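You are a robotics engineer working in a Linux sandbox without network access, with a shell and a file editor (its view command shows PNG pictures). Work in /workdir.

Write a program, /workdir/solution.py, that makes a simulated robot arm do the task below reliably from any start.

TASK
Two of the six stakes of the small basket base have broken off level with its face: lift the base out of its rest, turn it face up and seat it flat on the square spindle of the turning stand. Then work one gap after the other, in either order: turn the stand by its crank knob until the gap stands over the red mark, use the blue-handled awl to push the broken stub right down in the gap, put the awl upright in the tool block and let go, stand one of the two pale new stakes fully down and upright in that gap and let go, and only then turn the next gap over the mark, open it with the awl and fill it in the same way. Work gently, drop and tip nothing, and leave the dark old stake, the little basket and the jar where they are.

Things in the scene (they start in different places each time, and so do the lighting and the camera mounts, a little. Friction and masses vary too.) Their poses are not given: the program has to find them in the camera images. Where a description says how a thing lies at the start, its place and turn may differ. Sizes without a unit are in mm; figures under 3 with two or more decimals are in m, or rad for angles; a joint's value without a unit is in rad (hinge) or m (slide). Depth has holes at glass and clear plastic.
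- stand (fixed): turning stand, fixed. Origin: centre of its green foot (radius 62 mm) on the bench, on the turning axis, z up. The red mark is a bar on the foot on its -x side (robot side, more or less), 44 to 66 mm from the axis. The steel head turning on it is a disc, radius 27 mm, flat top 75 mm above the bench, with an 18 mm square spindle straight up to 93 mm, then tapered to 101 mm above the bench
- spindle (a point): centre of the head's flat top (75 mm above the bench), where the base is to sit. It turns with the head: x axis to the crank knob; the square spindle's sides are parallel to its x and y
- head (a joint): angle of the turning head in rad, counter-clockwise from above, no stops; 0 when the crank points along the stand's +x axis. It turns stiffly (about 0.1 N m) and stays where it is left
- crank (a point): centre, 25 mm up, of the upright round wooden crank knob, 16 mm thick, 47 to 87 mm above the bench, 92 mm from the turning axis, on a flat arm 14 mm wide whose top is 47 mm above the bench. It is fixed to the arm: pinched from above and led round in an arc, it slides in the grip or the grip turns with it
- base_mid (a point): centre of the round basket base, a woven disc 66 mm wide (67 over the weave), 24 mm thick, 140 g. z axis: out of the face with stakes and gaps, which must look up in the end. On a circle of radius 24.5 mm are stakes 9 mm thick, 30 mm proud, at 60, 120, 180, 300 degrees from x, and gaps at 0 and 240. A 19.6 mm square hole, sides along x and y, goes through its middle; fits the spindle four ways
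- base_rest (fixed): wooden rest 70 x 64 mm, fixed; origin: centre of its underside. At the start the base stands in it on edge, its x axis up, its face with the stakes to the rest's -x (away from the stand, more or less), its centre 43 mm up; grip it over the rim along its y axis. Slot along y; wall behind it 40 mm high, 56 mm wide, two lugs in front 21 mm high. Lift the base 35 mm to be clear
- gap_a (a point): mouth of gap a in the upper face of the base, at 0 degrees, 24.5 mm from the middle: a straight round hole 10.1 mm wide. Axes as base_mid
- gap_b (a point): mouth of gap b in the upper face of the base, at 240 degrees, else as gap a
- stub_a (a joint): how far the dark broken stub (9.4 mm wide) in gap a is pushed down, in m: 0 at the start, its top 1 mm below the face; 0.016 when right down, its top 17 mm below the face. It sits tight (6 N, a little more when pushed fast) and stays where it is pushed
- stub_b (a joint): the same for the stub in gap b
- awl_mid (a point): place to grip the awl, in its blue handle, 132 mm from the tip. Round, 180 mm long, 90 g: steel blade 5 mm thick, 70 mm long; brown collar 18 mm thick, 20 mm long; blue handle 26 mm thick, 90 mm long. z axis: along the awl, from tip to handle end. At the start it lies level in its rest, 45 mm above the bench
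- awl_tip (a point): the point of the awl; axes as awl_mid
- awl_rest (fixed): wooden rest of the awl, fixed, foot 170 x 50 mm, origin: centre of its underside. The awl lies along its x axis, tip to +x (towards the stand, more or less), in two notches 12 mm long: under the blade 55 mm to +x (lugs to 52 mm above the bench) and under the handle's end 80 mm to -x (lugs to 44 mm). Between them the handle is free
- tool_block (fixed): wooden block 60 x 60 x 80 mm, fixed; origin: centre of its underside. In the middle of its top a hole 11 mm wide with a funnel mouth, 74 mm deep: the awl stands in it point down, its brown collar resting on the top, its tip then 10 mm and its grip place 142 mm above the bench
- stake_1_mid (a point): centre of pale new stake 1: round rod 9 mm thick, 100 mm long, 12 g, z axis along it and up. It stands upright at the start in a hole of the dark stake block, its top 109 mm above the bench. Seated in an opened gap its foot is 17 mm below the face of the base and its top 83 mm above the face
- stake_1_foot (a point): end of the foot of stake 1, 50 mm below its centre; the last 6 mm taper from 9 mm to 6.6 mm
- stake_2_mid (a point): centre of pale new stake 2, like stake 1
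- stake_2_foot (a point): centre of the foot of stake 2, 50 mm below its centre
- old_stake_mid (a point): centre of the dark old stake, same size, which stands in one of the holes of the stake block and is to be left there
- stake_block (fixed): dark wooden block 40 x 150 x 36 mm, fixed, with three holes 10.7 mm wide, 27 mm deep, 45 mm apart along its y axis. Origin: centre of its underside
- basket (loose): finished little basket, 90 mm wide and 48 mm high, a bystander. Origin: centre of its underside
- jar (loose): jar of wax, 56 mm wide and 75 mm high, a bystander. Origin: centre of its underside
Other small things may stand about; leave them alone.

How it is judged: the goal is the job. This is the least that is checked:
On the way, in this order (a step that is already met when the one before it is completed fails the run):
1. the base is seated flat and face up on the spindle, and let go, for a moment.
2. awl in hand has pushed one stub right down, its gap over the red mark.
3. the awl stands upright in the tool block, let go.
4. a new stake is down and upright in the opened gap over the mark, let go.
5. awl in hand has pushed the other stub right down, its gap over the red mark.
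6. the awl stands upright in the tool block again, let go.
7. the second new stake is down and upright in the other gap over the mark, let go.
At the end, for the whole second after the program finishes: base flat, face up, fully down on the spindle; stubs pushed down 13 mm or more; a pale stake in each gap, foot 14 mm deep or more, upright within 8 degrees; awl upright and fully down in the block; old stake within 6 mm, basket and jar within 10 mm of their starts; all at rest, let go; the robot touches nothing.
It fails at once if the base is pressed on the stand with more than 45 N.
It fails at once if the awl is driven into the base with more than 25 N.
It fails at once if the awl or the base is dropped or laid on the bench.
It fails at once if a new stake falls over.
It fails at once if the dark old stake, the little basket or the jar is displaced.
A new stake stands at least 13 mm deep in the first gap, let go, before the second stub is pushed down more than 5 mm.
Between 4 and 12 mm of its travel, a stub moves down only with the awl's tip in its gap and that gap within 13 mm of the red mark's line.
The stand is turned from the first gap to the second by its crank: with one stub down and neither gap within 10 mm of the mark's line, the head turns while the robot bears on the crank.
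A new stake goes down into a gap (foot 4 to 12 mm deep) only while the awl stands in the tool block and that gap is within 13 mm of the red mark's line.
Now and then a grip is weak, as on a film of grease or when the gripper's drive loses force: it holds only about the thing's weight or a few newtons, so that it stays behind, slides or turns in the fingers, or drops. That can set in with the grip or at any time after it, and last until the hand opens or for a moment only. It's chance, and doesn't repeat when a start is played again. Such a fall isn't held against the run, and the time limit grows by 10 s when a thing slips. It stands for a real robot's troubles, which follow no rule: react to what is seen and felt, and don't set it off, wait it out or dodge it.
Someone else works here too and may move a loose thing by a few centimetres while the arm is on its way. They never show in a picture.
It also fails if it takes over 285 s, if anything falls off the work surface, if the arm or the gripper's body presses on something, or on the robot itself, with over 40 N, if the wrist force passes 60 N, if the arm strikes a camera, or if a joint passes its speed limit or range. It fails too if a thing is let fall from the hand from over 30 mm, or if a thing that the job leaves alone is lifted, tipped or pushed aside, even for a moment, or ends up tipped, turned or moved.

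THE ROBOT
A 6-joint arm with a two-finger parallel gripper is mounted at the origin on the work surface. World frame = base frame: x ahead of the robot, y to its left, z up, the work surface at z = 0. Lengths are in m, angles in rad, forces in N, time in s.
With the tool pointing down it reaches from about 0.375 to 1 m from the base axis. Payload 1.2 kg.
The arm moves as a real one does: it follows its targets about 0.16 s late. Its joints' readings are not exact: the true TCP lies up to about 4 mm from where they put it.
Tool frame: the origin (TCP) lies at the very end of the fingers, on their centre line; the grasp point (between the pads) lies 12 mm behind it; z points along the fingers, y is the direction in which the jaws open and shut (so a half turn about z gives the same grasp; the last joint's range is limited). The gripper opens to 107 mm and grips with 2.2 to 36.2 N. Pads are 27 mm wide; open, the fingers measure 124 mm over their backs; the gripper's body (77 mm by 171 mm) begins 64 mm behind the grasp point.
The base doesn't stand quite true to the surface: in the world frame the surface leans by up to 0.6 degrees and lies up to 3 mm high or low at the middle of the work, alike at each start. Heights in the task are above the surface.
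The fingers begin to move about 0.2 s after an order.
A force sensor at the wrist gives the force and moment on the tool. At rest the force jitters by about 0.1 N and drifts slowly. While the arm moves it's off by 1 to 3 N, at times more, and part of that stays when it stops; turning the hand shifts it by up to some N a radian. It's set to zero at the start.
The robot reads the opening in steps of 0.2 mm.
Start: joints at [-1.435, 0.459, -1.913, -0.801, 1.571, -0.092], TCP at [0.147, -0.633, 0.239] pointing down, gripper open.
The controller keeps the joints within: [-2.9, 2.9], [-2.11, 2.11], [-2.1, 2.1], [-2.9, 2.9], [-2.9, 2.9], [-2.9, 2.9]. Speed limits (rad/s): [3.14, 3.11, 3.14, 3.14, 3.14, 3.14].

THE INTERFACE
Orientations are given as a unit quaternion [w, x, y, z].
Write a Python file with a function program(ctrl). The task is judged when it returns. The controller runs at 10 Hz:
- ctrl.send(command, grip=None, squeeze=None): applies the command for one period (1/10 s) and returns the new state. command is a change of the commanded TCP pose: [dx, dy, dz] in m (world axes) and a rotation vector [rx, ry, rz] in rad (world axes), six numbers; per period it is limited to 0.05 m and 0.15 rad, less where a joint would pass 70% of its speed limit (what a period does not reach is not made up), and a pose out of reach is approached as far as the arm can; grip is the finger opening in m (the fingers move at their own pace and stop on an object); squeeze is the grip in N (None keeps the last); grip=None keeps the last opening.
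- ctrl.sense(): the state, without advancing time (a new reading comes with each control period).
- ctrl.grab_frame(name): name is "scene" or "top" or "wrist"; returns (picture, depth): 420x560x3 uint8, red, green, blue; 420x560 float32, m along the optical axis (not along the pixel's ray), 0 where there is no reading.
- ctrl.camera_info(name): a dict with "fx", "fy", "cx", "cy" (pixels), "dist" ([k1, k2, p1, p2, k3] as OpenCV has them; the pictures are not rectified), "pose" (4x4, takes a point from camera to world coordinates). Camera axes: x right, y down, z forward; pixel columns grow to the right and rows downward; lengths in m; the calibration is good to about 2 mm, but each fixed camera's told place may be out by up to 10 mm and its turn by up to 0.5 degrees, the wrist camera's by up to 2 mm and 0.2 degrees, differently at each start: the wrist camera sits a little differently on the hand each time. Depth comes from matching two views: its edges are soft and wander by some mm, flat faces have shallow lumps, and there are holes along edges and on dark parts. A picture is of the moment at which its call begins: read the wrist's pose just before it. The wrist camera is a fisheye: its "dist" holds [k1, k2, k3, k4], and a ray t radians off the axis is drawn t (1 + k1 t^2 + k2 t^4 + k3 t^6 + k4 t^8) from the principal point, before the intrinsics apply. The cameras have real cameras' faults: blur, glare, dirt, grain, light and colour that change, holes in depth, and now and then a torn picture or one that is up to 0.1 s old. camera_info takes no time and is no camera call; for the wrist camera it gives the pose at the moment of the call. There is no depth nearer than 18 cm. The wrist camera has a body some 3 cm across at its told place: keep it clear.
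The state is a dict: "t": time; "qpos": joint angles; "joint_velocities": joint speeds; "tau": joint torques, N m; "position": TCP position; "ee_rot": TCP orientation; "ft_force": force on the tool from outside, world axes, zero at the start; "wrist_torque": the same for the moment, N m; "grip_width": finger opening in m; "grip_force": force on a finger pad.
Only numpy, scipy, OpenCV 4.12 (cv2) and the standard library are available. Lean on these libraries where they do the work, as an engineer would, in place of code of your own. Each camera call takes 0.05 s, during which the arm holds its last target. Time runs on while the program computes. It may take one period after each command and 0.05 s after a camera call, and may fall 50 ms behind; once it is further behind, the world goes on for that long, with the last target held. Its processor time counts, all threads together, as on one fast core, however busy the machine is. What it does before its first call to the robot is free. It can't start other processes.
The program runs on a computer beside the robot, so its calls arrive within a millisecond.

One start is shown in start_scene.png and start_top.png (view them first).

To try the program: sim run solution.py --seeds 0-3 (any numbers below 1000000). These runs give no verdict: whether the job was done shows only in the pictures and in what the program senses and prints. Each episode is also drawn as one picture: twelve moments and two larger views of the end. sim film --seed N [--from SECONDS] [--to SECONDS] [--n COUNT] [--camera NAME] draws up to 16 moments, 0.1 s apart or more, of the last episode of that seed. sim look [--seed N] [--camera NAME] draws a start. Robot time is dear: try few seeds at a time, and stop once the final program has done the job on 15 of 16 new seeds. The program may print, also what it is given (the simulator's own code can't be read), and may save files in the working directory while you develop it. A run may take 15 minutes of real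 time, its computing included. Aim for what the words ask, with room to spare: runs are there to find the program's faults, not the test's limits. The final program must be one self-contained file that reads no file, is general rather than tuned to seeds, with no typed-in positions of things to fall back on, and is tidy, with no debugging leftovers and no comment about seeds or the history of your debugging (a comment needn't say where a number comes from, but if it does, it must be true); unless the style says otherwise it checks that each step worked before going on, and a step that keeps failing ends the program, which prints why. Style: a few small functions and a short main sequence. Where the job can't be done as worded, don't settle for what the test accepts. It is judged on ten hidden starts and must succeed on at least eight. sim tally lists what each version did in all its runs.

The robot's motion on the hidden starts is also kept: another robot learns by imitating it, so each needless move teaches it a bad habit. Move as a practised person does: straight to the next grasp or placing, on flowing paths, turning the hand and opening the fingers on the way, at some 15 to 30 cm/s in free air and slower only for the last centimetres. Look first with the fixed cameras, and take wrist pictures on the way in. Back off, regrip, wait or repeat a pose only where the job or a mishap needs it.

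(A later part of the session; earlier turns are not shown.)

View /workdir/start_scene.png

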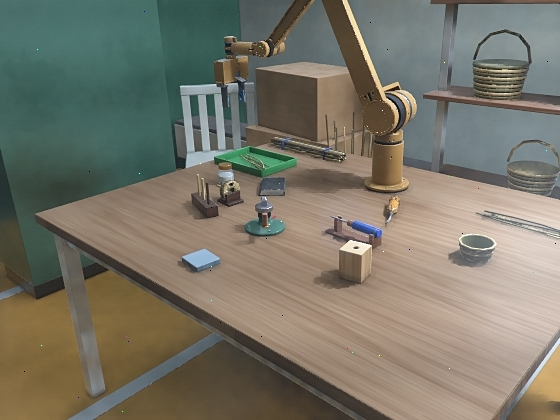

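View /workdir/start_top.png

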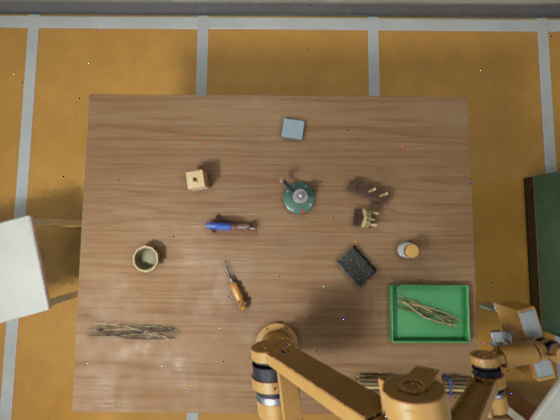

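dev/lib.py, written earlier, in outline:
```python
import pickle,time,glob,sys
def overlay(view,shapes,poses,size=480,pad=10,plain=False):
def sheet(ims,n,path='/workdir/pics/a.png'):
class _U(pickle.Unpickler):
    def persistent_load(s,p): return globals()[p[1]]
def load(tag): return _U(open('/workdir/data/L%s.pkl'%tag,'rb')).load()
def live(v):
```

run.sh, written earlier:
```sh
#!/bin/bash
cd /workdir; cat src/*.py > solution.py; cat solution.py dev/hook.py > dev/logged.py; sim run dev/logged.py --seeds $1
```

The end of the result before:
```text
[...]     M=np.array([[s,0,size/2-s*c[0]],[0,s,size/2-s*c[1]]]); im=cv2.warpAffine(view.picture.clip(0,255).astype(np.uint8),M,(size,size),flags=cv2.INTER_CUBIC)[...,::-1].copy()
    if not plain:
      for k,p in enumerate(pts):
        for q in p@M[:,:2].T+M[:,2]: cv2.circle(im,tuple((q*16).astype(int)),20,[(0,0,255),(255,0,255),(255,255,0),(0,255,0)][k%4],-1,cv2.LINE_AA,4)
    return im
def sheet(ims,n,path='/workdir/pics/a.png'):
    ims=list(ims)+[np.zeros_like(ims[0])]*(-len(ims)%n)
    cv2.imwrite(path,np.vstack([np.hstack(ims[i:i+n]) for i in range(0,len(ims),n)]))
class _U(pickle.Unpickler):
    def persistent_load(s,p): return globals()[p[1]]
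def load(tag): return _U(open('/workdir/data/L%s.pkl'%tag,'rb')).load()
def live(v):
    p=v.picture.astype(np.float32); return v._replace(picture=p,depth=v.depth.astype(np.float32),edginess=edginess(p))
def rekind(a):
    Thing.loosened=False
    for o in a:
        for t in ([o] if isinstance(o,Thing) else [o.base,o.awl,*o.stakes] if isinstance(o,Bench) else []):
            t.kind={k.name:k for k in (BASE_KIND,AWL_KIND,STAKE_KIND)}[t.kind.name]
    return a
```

```bash
cd /workdir && cat src/50_arm.py src/35_bench.py; cat dev/run.sh; ls data/L*.pkl | wc -l
```

```bash
cd /workdir/dev && export OMP_NUM_THREADS=1 && cat > t_y.py <<'E'
from lib import *
# lateral (jaw direction) position of the grip point of each held thing, as fitted
for f in sorted(glob.glob('/workdir/data/L*.pkl')):
    d=load(f[-10:-4]); line=f[-10:-4]
    for name,t,a,v in d['calls']:
        if name!='see_held': continue
        th=rekind(a)[0]; v=live(v)
        try: p=see_held(v,th)
        except Unseen: line+=' unseen'; continue
        def y(p):
            if th.kind is BASE_KIND: return p[1,3]
            s=(-0.012-p[2,3])/p[2,2] if abs(p[2,2])>.5 else -p[0,3]/p[0,2]
            return (p[:3,3]+s*p[:3,2])[1]
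        line+=' %s %4.1f>%4.1f(%4.1f)'%(th.kind.name[-5:][0],y(th.pose)*1e3,y(p)*1e3,p[1,3]*1e3)
    print(line)
E
python t_y.py
```

```text

# ---------------------------------------------------------------- moving and feeling

FAST, NEAR, CREEP = 0.28, 0.13, 0.012  # m/s
TURN_RATE, JOINT_RATE = 1.3, 1.7  # rad/s
SMOOTHING = 4  # periods over which starts, stops and corners are rounded

# depth: how far the hand went; touch: the depth since which it has met resistance; firm: it came to a stop;
# stop: how far the thing went, which is less than the depth if it slid in the fingers.
Feel = namedtuple("Feel", "depth touch firm stop")


def smoothed(times, rows):
    """Rows of a timed path at each control period, with rounded start, corners and stop."""
    count = int(np.ceil(times[-1] / PERIOD))
    ticks = np.arange(2 - SMOOTHING, count + SMOOTHING) * times[-1] / count
    return np.column_stack([np.convolve(np.interp(ticks, times, column), np.ones(SMOOTHING) / SMOOTHING, "valid")
                            for column in rows.T])


class Arm:
    """The robot, with its commanded TCP pose, the wrist solution it is in, and what it holds."""

    def __init__(self, ctrl):
        self.ctrl, self.state = ctrl, ctrl.sense()
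        self.target, self.flipped = self.pose(), bool(self.state["qpos"][4] < 0)
        self.mount = ROLL_ERROR @ inverse(self.pose()) @ ctrl.camera_info("wrist")["pose"]
        self.forces = deque([self.state["ft_force"]], 5)
        self.held = None
        self.way_out = []  # poses by which the next journey leaves the present place

    def pose(self):
        T = shift(*self.state["position"])
        T[:3, :3] = Rotation.from_quat(self.state["ee_rot"], scalar_first=True).as_matrix()
        return T @ ROLL_ERROR

    def step(self, T=None, **grip):
        """Aim at a pose for one period, and keep watch on the grip."""
        T = self.target if T is None else T
        self.state = self.ctrl.send(np.r_[place(T) - place(self.target), rotation_between(self.target, T)], **grip)
        self.target = T
        self.forces.append(self.state["ft_force"])
        if self.held and self.state["grip_force"] < 0.5 * self.held.kind.squeeze:
            self.held.loosened = True
        if self.held and self.state["grip_width"] < self.held.kind.gone:
            thing, self.held = self.held, None
            thing.where, thing.pose = "lost", self.pose() @ thing.pose
            self.way_out = [shift(z=0.04) @ self.target]
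            raise Mishap(f"the {thing.kind.name} slipped out of the fingers")

    def follow(self, stances, speeds, opening=None):
        """Flow through stances; speeds[i] is the speed on the way to stances[i]."""
        stances = np.vstack([stance_of(self.target, self.flipped), stances])
        fine = np.arange(0, len(stances) - 0.99, 0.125)
        stances = np.column_stack([np.interp(fine, np.arange(len(stances)), column) for column in stances.T])
        T, q, _ = solve(stances)
        if joint_room(q).min() < 0.003:
            raise Mishap("a move is out of the arm's reach")
        times = np.max([np.linalg.norm(np.diff(place(T), axis=0), axis=1) / np.repeat(speeds, 8),
                        np.linalg.norm(rotation_between(T[:-1], T[1:]), axis=1) / TURN_RATE,
                        abs(np.diff(q, axis=0)).max(1) / JOINT_RATE], 0)
        T, q, _ = solve(smoothed(np.r_[0, np.cumsum(times + 1e-6)], stances))
        for k in range(len(T)):
            self.flipped = bool(q[k, 4] < 0)
            self.step(T[k], grip=opening if k >= min(9, len(T) // 2) else None)

    def move(self, *poses, speed=NEAR):
        self.follow(stance_of(np.array(poses), self.flipped), [speed] * len(poses))

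    def journey(self, goal, posts, flipped=None, opening=None):
        """Go by the way out to a goal, on the flattest arc that keeps hand and load clear of the posts."""
        first = stance_of(np.array([self.target, *self.way_out]), self.flipped)
        if joint_room(solve(first)[1]).min() < 0.003:
            first = first[:1]
        share = np.linspace(0, 1, 17)[1:, None]
        line = first[-1] + share * (stance_of(goal, self.flipped if flipped is None else flipped) - first[-1])
        rise, out = grid([0, 0.025, 0.05, 0.09, 0.14], [0, 0.04, -0.04, 0.09, -0.09, 0.15, -0.15])
        bulge = np.zeros((len(rise), len(share), 6))
        bulge[..., :2] = out[:, None, None] * unit(line[:, :2]) * np.sin(np.pi * share)
        bulge[..., 2] = rise[:, None] * abs(np.sin(np.pi * share[:, 0])) ** 0.6
        T, q, fourth = solve(line + bulge)
        load = [finger_balls(self.state["grip_width"]), self.held.body_at(self.held.pose) if self.held else
                finger_balls(opening or self.state["grip_width"])]
        gap = np.minimum(arm_gap(posts, T, fourth), gap_to(posts, T, np.vstack(load)))
        wanted = np.minimum(0.03, 0.008 + 0.12 * np.minimum(share, 1 - share)[:, 0])
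        cost = rise + abs(out) + 8 * np.maximum(wanted - gap, 0).sum(1) + BARRED * (joint_room(q).min(1) < 0.02)
        self.way_out = []
        speeds = [NEAR] * (len(first) - 1) + [FAST] * len(share)
        self.follow(np.vstack([first[1:], (line + bulge)[cost.argmin()]]), speeds, opening)

    def look(self):
        """A wrist view, as soon as the arm has caught up with its target."""
        for _ in range(6):
            self.step()
            if np.linalg.norm(place(self.target) - self.state["position"]) < 1.2 * MM:
                break
        info, picture, depth = steady_frame(self.ctrl, "wrist")
        tool = info["pose"] @ inverse(self.mount) @ ROLL_ERROR
        info = {**info, "pose": tool @ self.mount}
        return View(picture, depth, info, tool, self.state["grip_width"], bench_plane(info, depth), edginess(picture))

    def fingers(self, opening, squeeze=None):
        """Move the fingers and wait until they stand."""
        for k in range(15):
            before = self.state["grip_width"]
            self.step(grip=opening, squeeze=squeeze)
            now = self.state["grip_width"]
            if abs(now - opening) < 2 * MM or (k >= 2 and abs(now - before) < 0.5 * MM):
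                break

    def pinch(self, width, squeeze, name):
        """Close on something, anew if the grip feels weak."""
        for _ in range(3):
            self.fingers(0.0, squeeze)
            if abs(self.state["grip_width"] - width) < 3.5 * MM and self.state["grip_force"] > 0.6 * squeeze:
                return
            self.fingers(width + 0.012)
        raise Mishap(f"the fingers get no firm hold of the {name}")

    def let_go(self, opening):
        """Take the load off the arm and open the fingers."""
        self.held = None
        self.step(self.pose(), grip=opening)
        self.fingers(opening)

    def press(self, mouth, axis, bottom, limit, spare):
        """Sink along -axis, yielding sideways, until the force reaches a limit or the depth passes bottom + spare.

        Depth counts from the TCP position `mouth`.  The hand creeps at the mouth and near the bottom.
        """
        zero, touch, pressed, firm = np.median(self.forces, 0), None, 0, False
        for _ in range(90):
            force = self.state["ft_force"] - zero
            push, aside = force @ axis, force - force @ axis * axis
            depth, aim = (mouth - self.state["position"]) @ axis, (mouth - place(self.target)) @ axis
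            touch = None if push < 1.5 else depth if touch is None else touch
            pressed = pressed + 1 if push > 0.85 * limit else 0
            on_slope = np.linalg.norm(aside) > 0.22 * push and depth < bottom - 4 * MM
            firm = pressed >= (12 if on_slope else 2)
            if firm or depth > bottom + spare:
                break
            free = max(-aim - 2 * MM, min(aim - min(bottom / 4, 7 * MM), bottom - 2 * MM - aim), 0)
            speed = min(CREEP + 4 * free, NEAR) if touch is None else 1.3 * CREEP
            speed *= np.clip(2 - 2 * push / limit, -0.5, 1.0)
            give = unit(aside) * np.clip((np.linalg.norm(aside) - 1.2) * 0.11 * MM, 0, 0.8 * MM)
            self.step(shift(*give - axis * speed * PERIOD) @ self.target)
        return Feel(depth, touch, firm, depth if firm or touch is None else touch)

    def caught(self, axis, side):
        """Whether the held rod's end is inside a hole: raised a little, it then resists a push to the side."""
        start = self.pose()
        raised = shift(*axis * 6.5 * MM) @ start
        self.move(raised)
        self.step()
        zero, resisted = self.state["wrist_torque"], False
        for push in np.minimum(np.arange(1, 9), 6) * 0.8 * MM:
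            self.step(shift(*push * side) @ raised)
            resisted = np.linalg.norm(self.state["wrist_torque"] - zero) > 0.08
            if resisted:
                break
        self.move(raised, *[start] * int(resisted), speed=0.02)
        return resisted


# ---------------------------------------------------------------- what stands where

FACE = 99 * MM  # height of the seated base's face
GAP_RADIUS, GAP_DEPTH, CRANK_RADIUS = 24.5 * MM, 17 * MM, 92 * MM
GAP_ANGLES = (0.0, 240 * DEG)
STAKE_FOOT = 9 * MM  # height of a stake's foot in the stake block
SEATED = shift(z=FACE - 12 * MM)
BASE_IN_REST = shift(z=43 * MM) @ turn(1, -np.pi / 2)
AWL_IN_REST = shift(x=132 * MM, z=45 * MM) @ turn(1, -np.pi / 2)
AWL_IN_BLOCK = shift(z=10 * MM)

# body: balls that fill it; width: between the pads; gone: the opening below which it has left the hand;
# hold: how far up its z axis it is gripped.  The origin of an awl or a stake is its lower end.
Kind = namedtuple("Kind", "name parts body width gone opening squeeze hold")
AWL_BODY = np.vstack([balls([0], [0], [4, 22, 40, 58], 4), balls([0], [0], range(83, 170, 21), 13)])
BASE_KIND = Kind("base", BASE_PARTS, balls([-15, 15], [-15, 15], [2, 28], 15),
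                 width=0.066, gone=0.058, opening=0.09, squeeze=30, hold=0.0)
AWL_KIND = Kind("awl", AWL_PARTS, AWL_BODY, width=0.026, gone=0.012, opening=0.044, squeeze=26, hold=0.129)
STAKE_KIND = Kind("new stake", STAKE_PARTS, balls([0], [0], range(5, 96, 15), 5),
                  width=0.009, gone=0.004, opening=0.024, squeeze=12, hold=0.084)

# The fixed things as upright posts in their own frames: x, y, radius, top.
POSTS = {
    "stand": [(0, 0, 62, 14), (0, 0, 27, 75), (0, 0, 12, 101)],
    "crank": [(45, 0, 9, 47), (62, 0, 9, 47), (78, 0, 9, 47), (92, 0, 9, 87)],
    "seated": [(0, 0, 34, 99), (0, 0, 29, 129)],
    "base_rest": [(0, 0, 46, 10), (0, 0, 34, 40)],
    "awl_rest": [(x, 0, 30, 8) for x in (-20, 25, 70, 110)] + [(97, 0, 13, 52), (-38, -13, 7, 44), (-38, 13, 7, 44)],
    "block": [(x, y, 21, 80) for x in (-15, 15) for y in (-15, 15)],
    "rack": [(0, y, 27, 36) for y in (-56, -19, 19, 56)],
    "old_stake": [(0, 0, 5, 109)],
}


class Thing:
    """A thing that is handled.  `where` is rest, rack (the stake block), block, stand, hand, bench or lost."""

    def __init__(self, kind, where, slot=None):
        self.kind, self.where = kind, where
        self.slot, self.gap = slot, None  # a stake's y in the stake block, and the angle of its gap
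        self.pose = None  # in the tool frame while in the hand; in the world when on the bench or lost
        self.home = self.goal = None  # (where, pose) that it was last taken from, and was bound for
        self.missed = False  # looked for at home in vain
        self.loosened = False  # the grip on it has been felt to weaken
        self.slipped = False  # seen to have moved in the hand
        self.felt = False  # a touch has shown how far it sticks out of the hand

    def body_at(self, T):
        return np.c_[apply(T, self.kind.body[:, :3]), self.kind.body[:, 3]]


class Bench:
    """What is known of the things' poses."""

    def __init__(self, poses, mark, pale, others):
        self.head, self.awl_rest, self.rack = poses["head"], poses["awl"], poses["rack"]
        self.base_rest, self.block = poses["base"], poses["block"]
        self.head_doubt = 0.06  # how far out the head's angle may be
        self.seated = None  # pose of the seated base, with its origin on the bench
        self.mark, self.old_slot, self.others = mark, -sum(pale), np.array(others).reshape(-1, 4)
        self.base, self.awl = Thing(BASE_KIND, "rest"), Thing(AWL_KIND, "rest")
        self.stakes = [Thing(STAKE_KIND, "rack", y) for y in pale]
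        self.way, self.order, self.opened = 0, GAP_ANGLES, []  # way onto the spindle; gaps to work, gaps opened
        self.registered = False  # whether the top camera's offset has been taken out

    def register(self, offset):
        """Take the top camera's offset, as the first wrist picture shows it, out of the rough poses."""
        if not self.registered:
            for T in (self.head, self.awl_rest, self.rack, self.block):
                T[:2, 3] += offset[:2]
            self.others[:, :2] += offset[:2]
        self.registered = True

    def turn_head(self, angle, doubt=0.06):
        self.head, self.seated = self.head @ turn(2, angle), self.seated @ turn(2, angle)
        self.head_doubt = doubt

    def mouth(self, gap):
        return headed(self.seated @ turn(2, gap) @ shift(GAP_RADIUS, 0, FACE), 0)

    def off_mark(self, gap):
        return wrap(self.mark - heading(self.seated) - gap)

    def stakes_in(self, where):
        return [stake for stake in self.stakes if stake.where == where]

    def pose_of(self, thing):
        if thing.where == "rest":
            return self.base_rest @ BASE_IN_REST if thing is self.base else self.awl_rest @ AWL_IN_REST
        if thing.where == "stand":
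            return self.seated @ SEATED if thing is self.base else self.mouth(thing.gap) @ shift(z=-GAP_DEPTH)
        if thing.where == "rack":
            return headed(self.rack @ shift(0, thing.slot, STAKE_FOOT), 0)
        return headed(self.block @ AWL_IN_BLOCK, 0) if thing.where == "block" else thing.pose

    def posts(self, *without):
        """Everything on the bench as posts, without some fixed things (by name) or handled things."""
        fixed = {"stand": self.head, "crank": self.head, "seated": self.seated, "base_rest": self.base_rest,
                 "block": self.block, "awl_rest": self.awl_rest, "rack": self.rack,
                 "old_stake": self.rack @ shift(y=self.old_slot)}
        rows = [self.others]
        for name, T in fixed.items():
            if T is not None and name not in without:
                table = np.array(POSTS[name]) * MM
                rows.append(np.c_[apply(T, table[:, :3] * [1, 1, 0])[:, :2], table[:, 2:]])
        for thing in [self.awl, *self.stakes] + [self.base] * (self.seated is None):
            if thing.where not in ("hand", "lost") and thing not in without:
                T = self.pose_of(thing)
                x, y, z, radius = thing.body_at(T)[-1 if T[2, 2] > 0.99 and thing is not self.base else 0:].T
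                rows.append(np.c_[x, y, radius, z + radius])
        return np.vstack(rows)

#!/bin/bash
cd /workdir; cat src/*.py > solution.py; cat solution.py dev/hook.py > dev/logged.py; sim run dev/logged.py --seeds $1
20
```

```text
056923 b -0.0> 0.6( 0.6) a -0.2> 0.2( 0.1) a  0.2> 0.3( 0.2) s  0.3> 0.7( 0.6) a  0.1> 0.7( 0.4) a  0.6> 0.6( 0.5) s  0.0> 0.7( 0.8)
117446 b -0.1> 1.7( 1.7) a  0.4> 2.2( 2.8) a  0.3> 1.6( 0.9) s  0.4> 1.9( 2.0) a -0.0> 1.7( 1.4) a  1.7> 2.0( 1.3) s  0.4> 1.8( 1.9)
173386 b -0.1> 1.5( 1.5) a  0.2> 1.6( 2.5) a  1.6> 1.8( 2.5) s  0.3> 1.3( 1.5) a -0.0> 2.0( 1.6) a  2.0> 1.8( 1.2) s  0.1> 1.6( 1.5)
224507 b -0.1> 1.5( 1.5) a  0.8> 1.6( 2.2) a  1.7> 1.7( 2.2) s  0.0> 1.5( 1.5) a -0.0> 1.7( 1.2) a  1.5> 1.8( 1.2) s -0.2> 1.3( 1.3)
258853 b -0.1> 0.6( 0.6) a  0.0> 0.7( 1.0) a  0.7> 1.0( 0.9) s  0.3> 1.5( 1.5) s  1.5> 1.6( 1.5) s  1.6> 0.2(-0.0) a  0.2> 0.6( 0.7) a  0.6> 0.6( 0.7) s  0.2> 0.8( 0.8)
278906 b -0.1> 0.8( 0.8) a  0.2> 1.4( 1.3) a  1.4> 1.4( 1.2) s -0.0> 0.7( 0.7) s  0.7> 0.7( 0.7) a -0.0> 1.2( 1.2) a  1.2> 1.3( 1.1) s -0.1> 0.7( 0.7)
370498 b -0.1> 1.3( 1.3) a  0.3> 1.2( 1.2) a  1.2> 1.4( 1.2) s -0.0> 0.9( 0.9) a  0.3> 1.2( 1.4) a  1.2> 1.2( 1.4) s  0.2> 1.2( 1.4)
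405936 b -0.1>-0.1(-0.1) a  0.1> 0.1( 0.1) a  0.1>-0.0( 0.1) s  0.2> 0.2( 0.2) a -0.0> 0.1(-0.3) a  0.1> 0.2(-0.3) s  0.1> 0.1( 0.0)
436655 b -0.0> 0.7( 0.7) a  0.1> 1.1( 1.3) a  1.1> 1.2( 1.4) s  0.2> 0.8( 0.9) a  0.3> 1.0( 0.7) a  1.0> 1.2( 0.6) s  0.2> 0.7( 0.9)
453566 b -0.0> 2.8( 2.8) a  0.8> 2.8( 2.8) a  2.8> 2.8( 2.7) s  0.1> 2.5( 2.6) a  1.0> 1.4( 3.1) a  1.4> 2.1( 2.8) s  1.1> 1.7( 4.1) s  1.7> 2.0( 4.3)
490118 b -0.1> 0.7( 0.7) a  0.1> 0.6( 0.4) a  0.6> 0.8( 0.4) s  0.2> 0.6( 0.8) a  0.2> 0.8( 0.8) a  0.8> 0.7( 0.7) s  0.2> 0.4( 0.6)
655346 b -0.2>-0.7(-0.7) a  0.1>-0.5(-0.7) a -0.5>-0.6(-0.8) s -0.2>-0.7(-0.7) a -0.0>-0.2(-0.5) a -0.2>-0.3(-0.6) s -0.0>-0.8(-0.7)
682869 b -0.2> 1.6( 1.6) a  0.6> 1.8( 1.9) a  1.8> 1.8( 1.8) s -0.1> 1.4( 1.3) a -0.1> 2.0( 1.6) a  1.4> 1.5( 1.6) a  0.1> 1.5( 0.2) a  0.5> 1.1(-0.0) a  0.0> 1.5( 0.2) a  0.6> 1.7( 0.5) s -0.0> 1.5( 1.4)
701771 b -0.2>-0.4(-0.4) a  0.1>-0.3(-0.5) a -0.3>-0.2(-0.5) s -0.2>-0.5(-0.6) a -0.1> 0.1(-0.4) a  0.1> 0.2(-0.6) s -0.1>-0.6(-0.7)
747571 b -0.1> 1.1( 1.1) a  0.3> 1.5( 1.7) a  1.5> 1.6( 1.7) s  0.0> 1.2( 1.1) a -0.1> 1.4( 1.1) a  1.4> 1.7( 1.0) s -0.4> 0.9( 0.9)
877125 b  0.1> 0.5( 0.5) a -0.3> 0.6( 0.2) a  0.5> 0.4( 0.4) s  0.8> 0.5( 0.9) s  0.5>-0.4(-0.4) s -0.6> 0.6( 1.0) s  0.7> 0.5( 0.8) s  0.5> 0.4( 0.8) s  0.4> 0.4( 0.9) a  0.2> 0.8( 0.8) a -0.0> 0.0( 0.8) s  0.9> 0.5( 0.9)
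942579 b -0.1> 1.3( 1.3) a -0.1> 1.2( 1.1) a  1.2> 1.2( 1.0) s -0.2> 0.9( 0.8) a -0.0> 1.4( 1.1) a  1.4> 1.5( 1.0) s  0.0> 0.8( 0.8)
983200 b -0.2> 1.7( 1.7) a  1.3> 1.6( 1.4) a  1.6> 1.7( 1.3) s -0.1> 1.4( 1.5) s  0.0> 0.5( 0.4) s  0.9> 1.7( 1.1) s  1.4> 2.3( 1.6) s  1.5> 2.2( 1.4) a -0.1> 1.8( 1.5) a  1.8> 2.1( 1.3) s  0.0> 1.3( 1.3)
k05936 b -0.1>-0.1(-0.1) a  0.1> 0.1( 0.1) a  0.1>-0.0( 0.1) s  0.2> 0.2( 0.2) a -0.0> 0.1(-0.3) a  0.1> 0.2(-0.3) s  0.1> 0.1( 0.0)
k83200 b -0.2> 1.7( 1.7) a  1.3> 1.6( 1.4) a  1.6> 1.7( 1.3) s -0.1> 1.4( 1.5) s  0.0> 0.5( 0.4) s  0.9> 1.7( 1.1) s  1.4> 2.3( 1.6) s  1.5> 2.2( 1.4) a -0.1> 1.8( 1.5) a  1.8> 2.1( 1.3) s  0.0> 1.3( 1.3)
```

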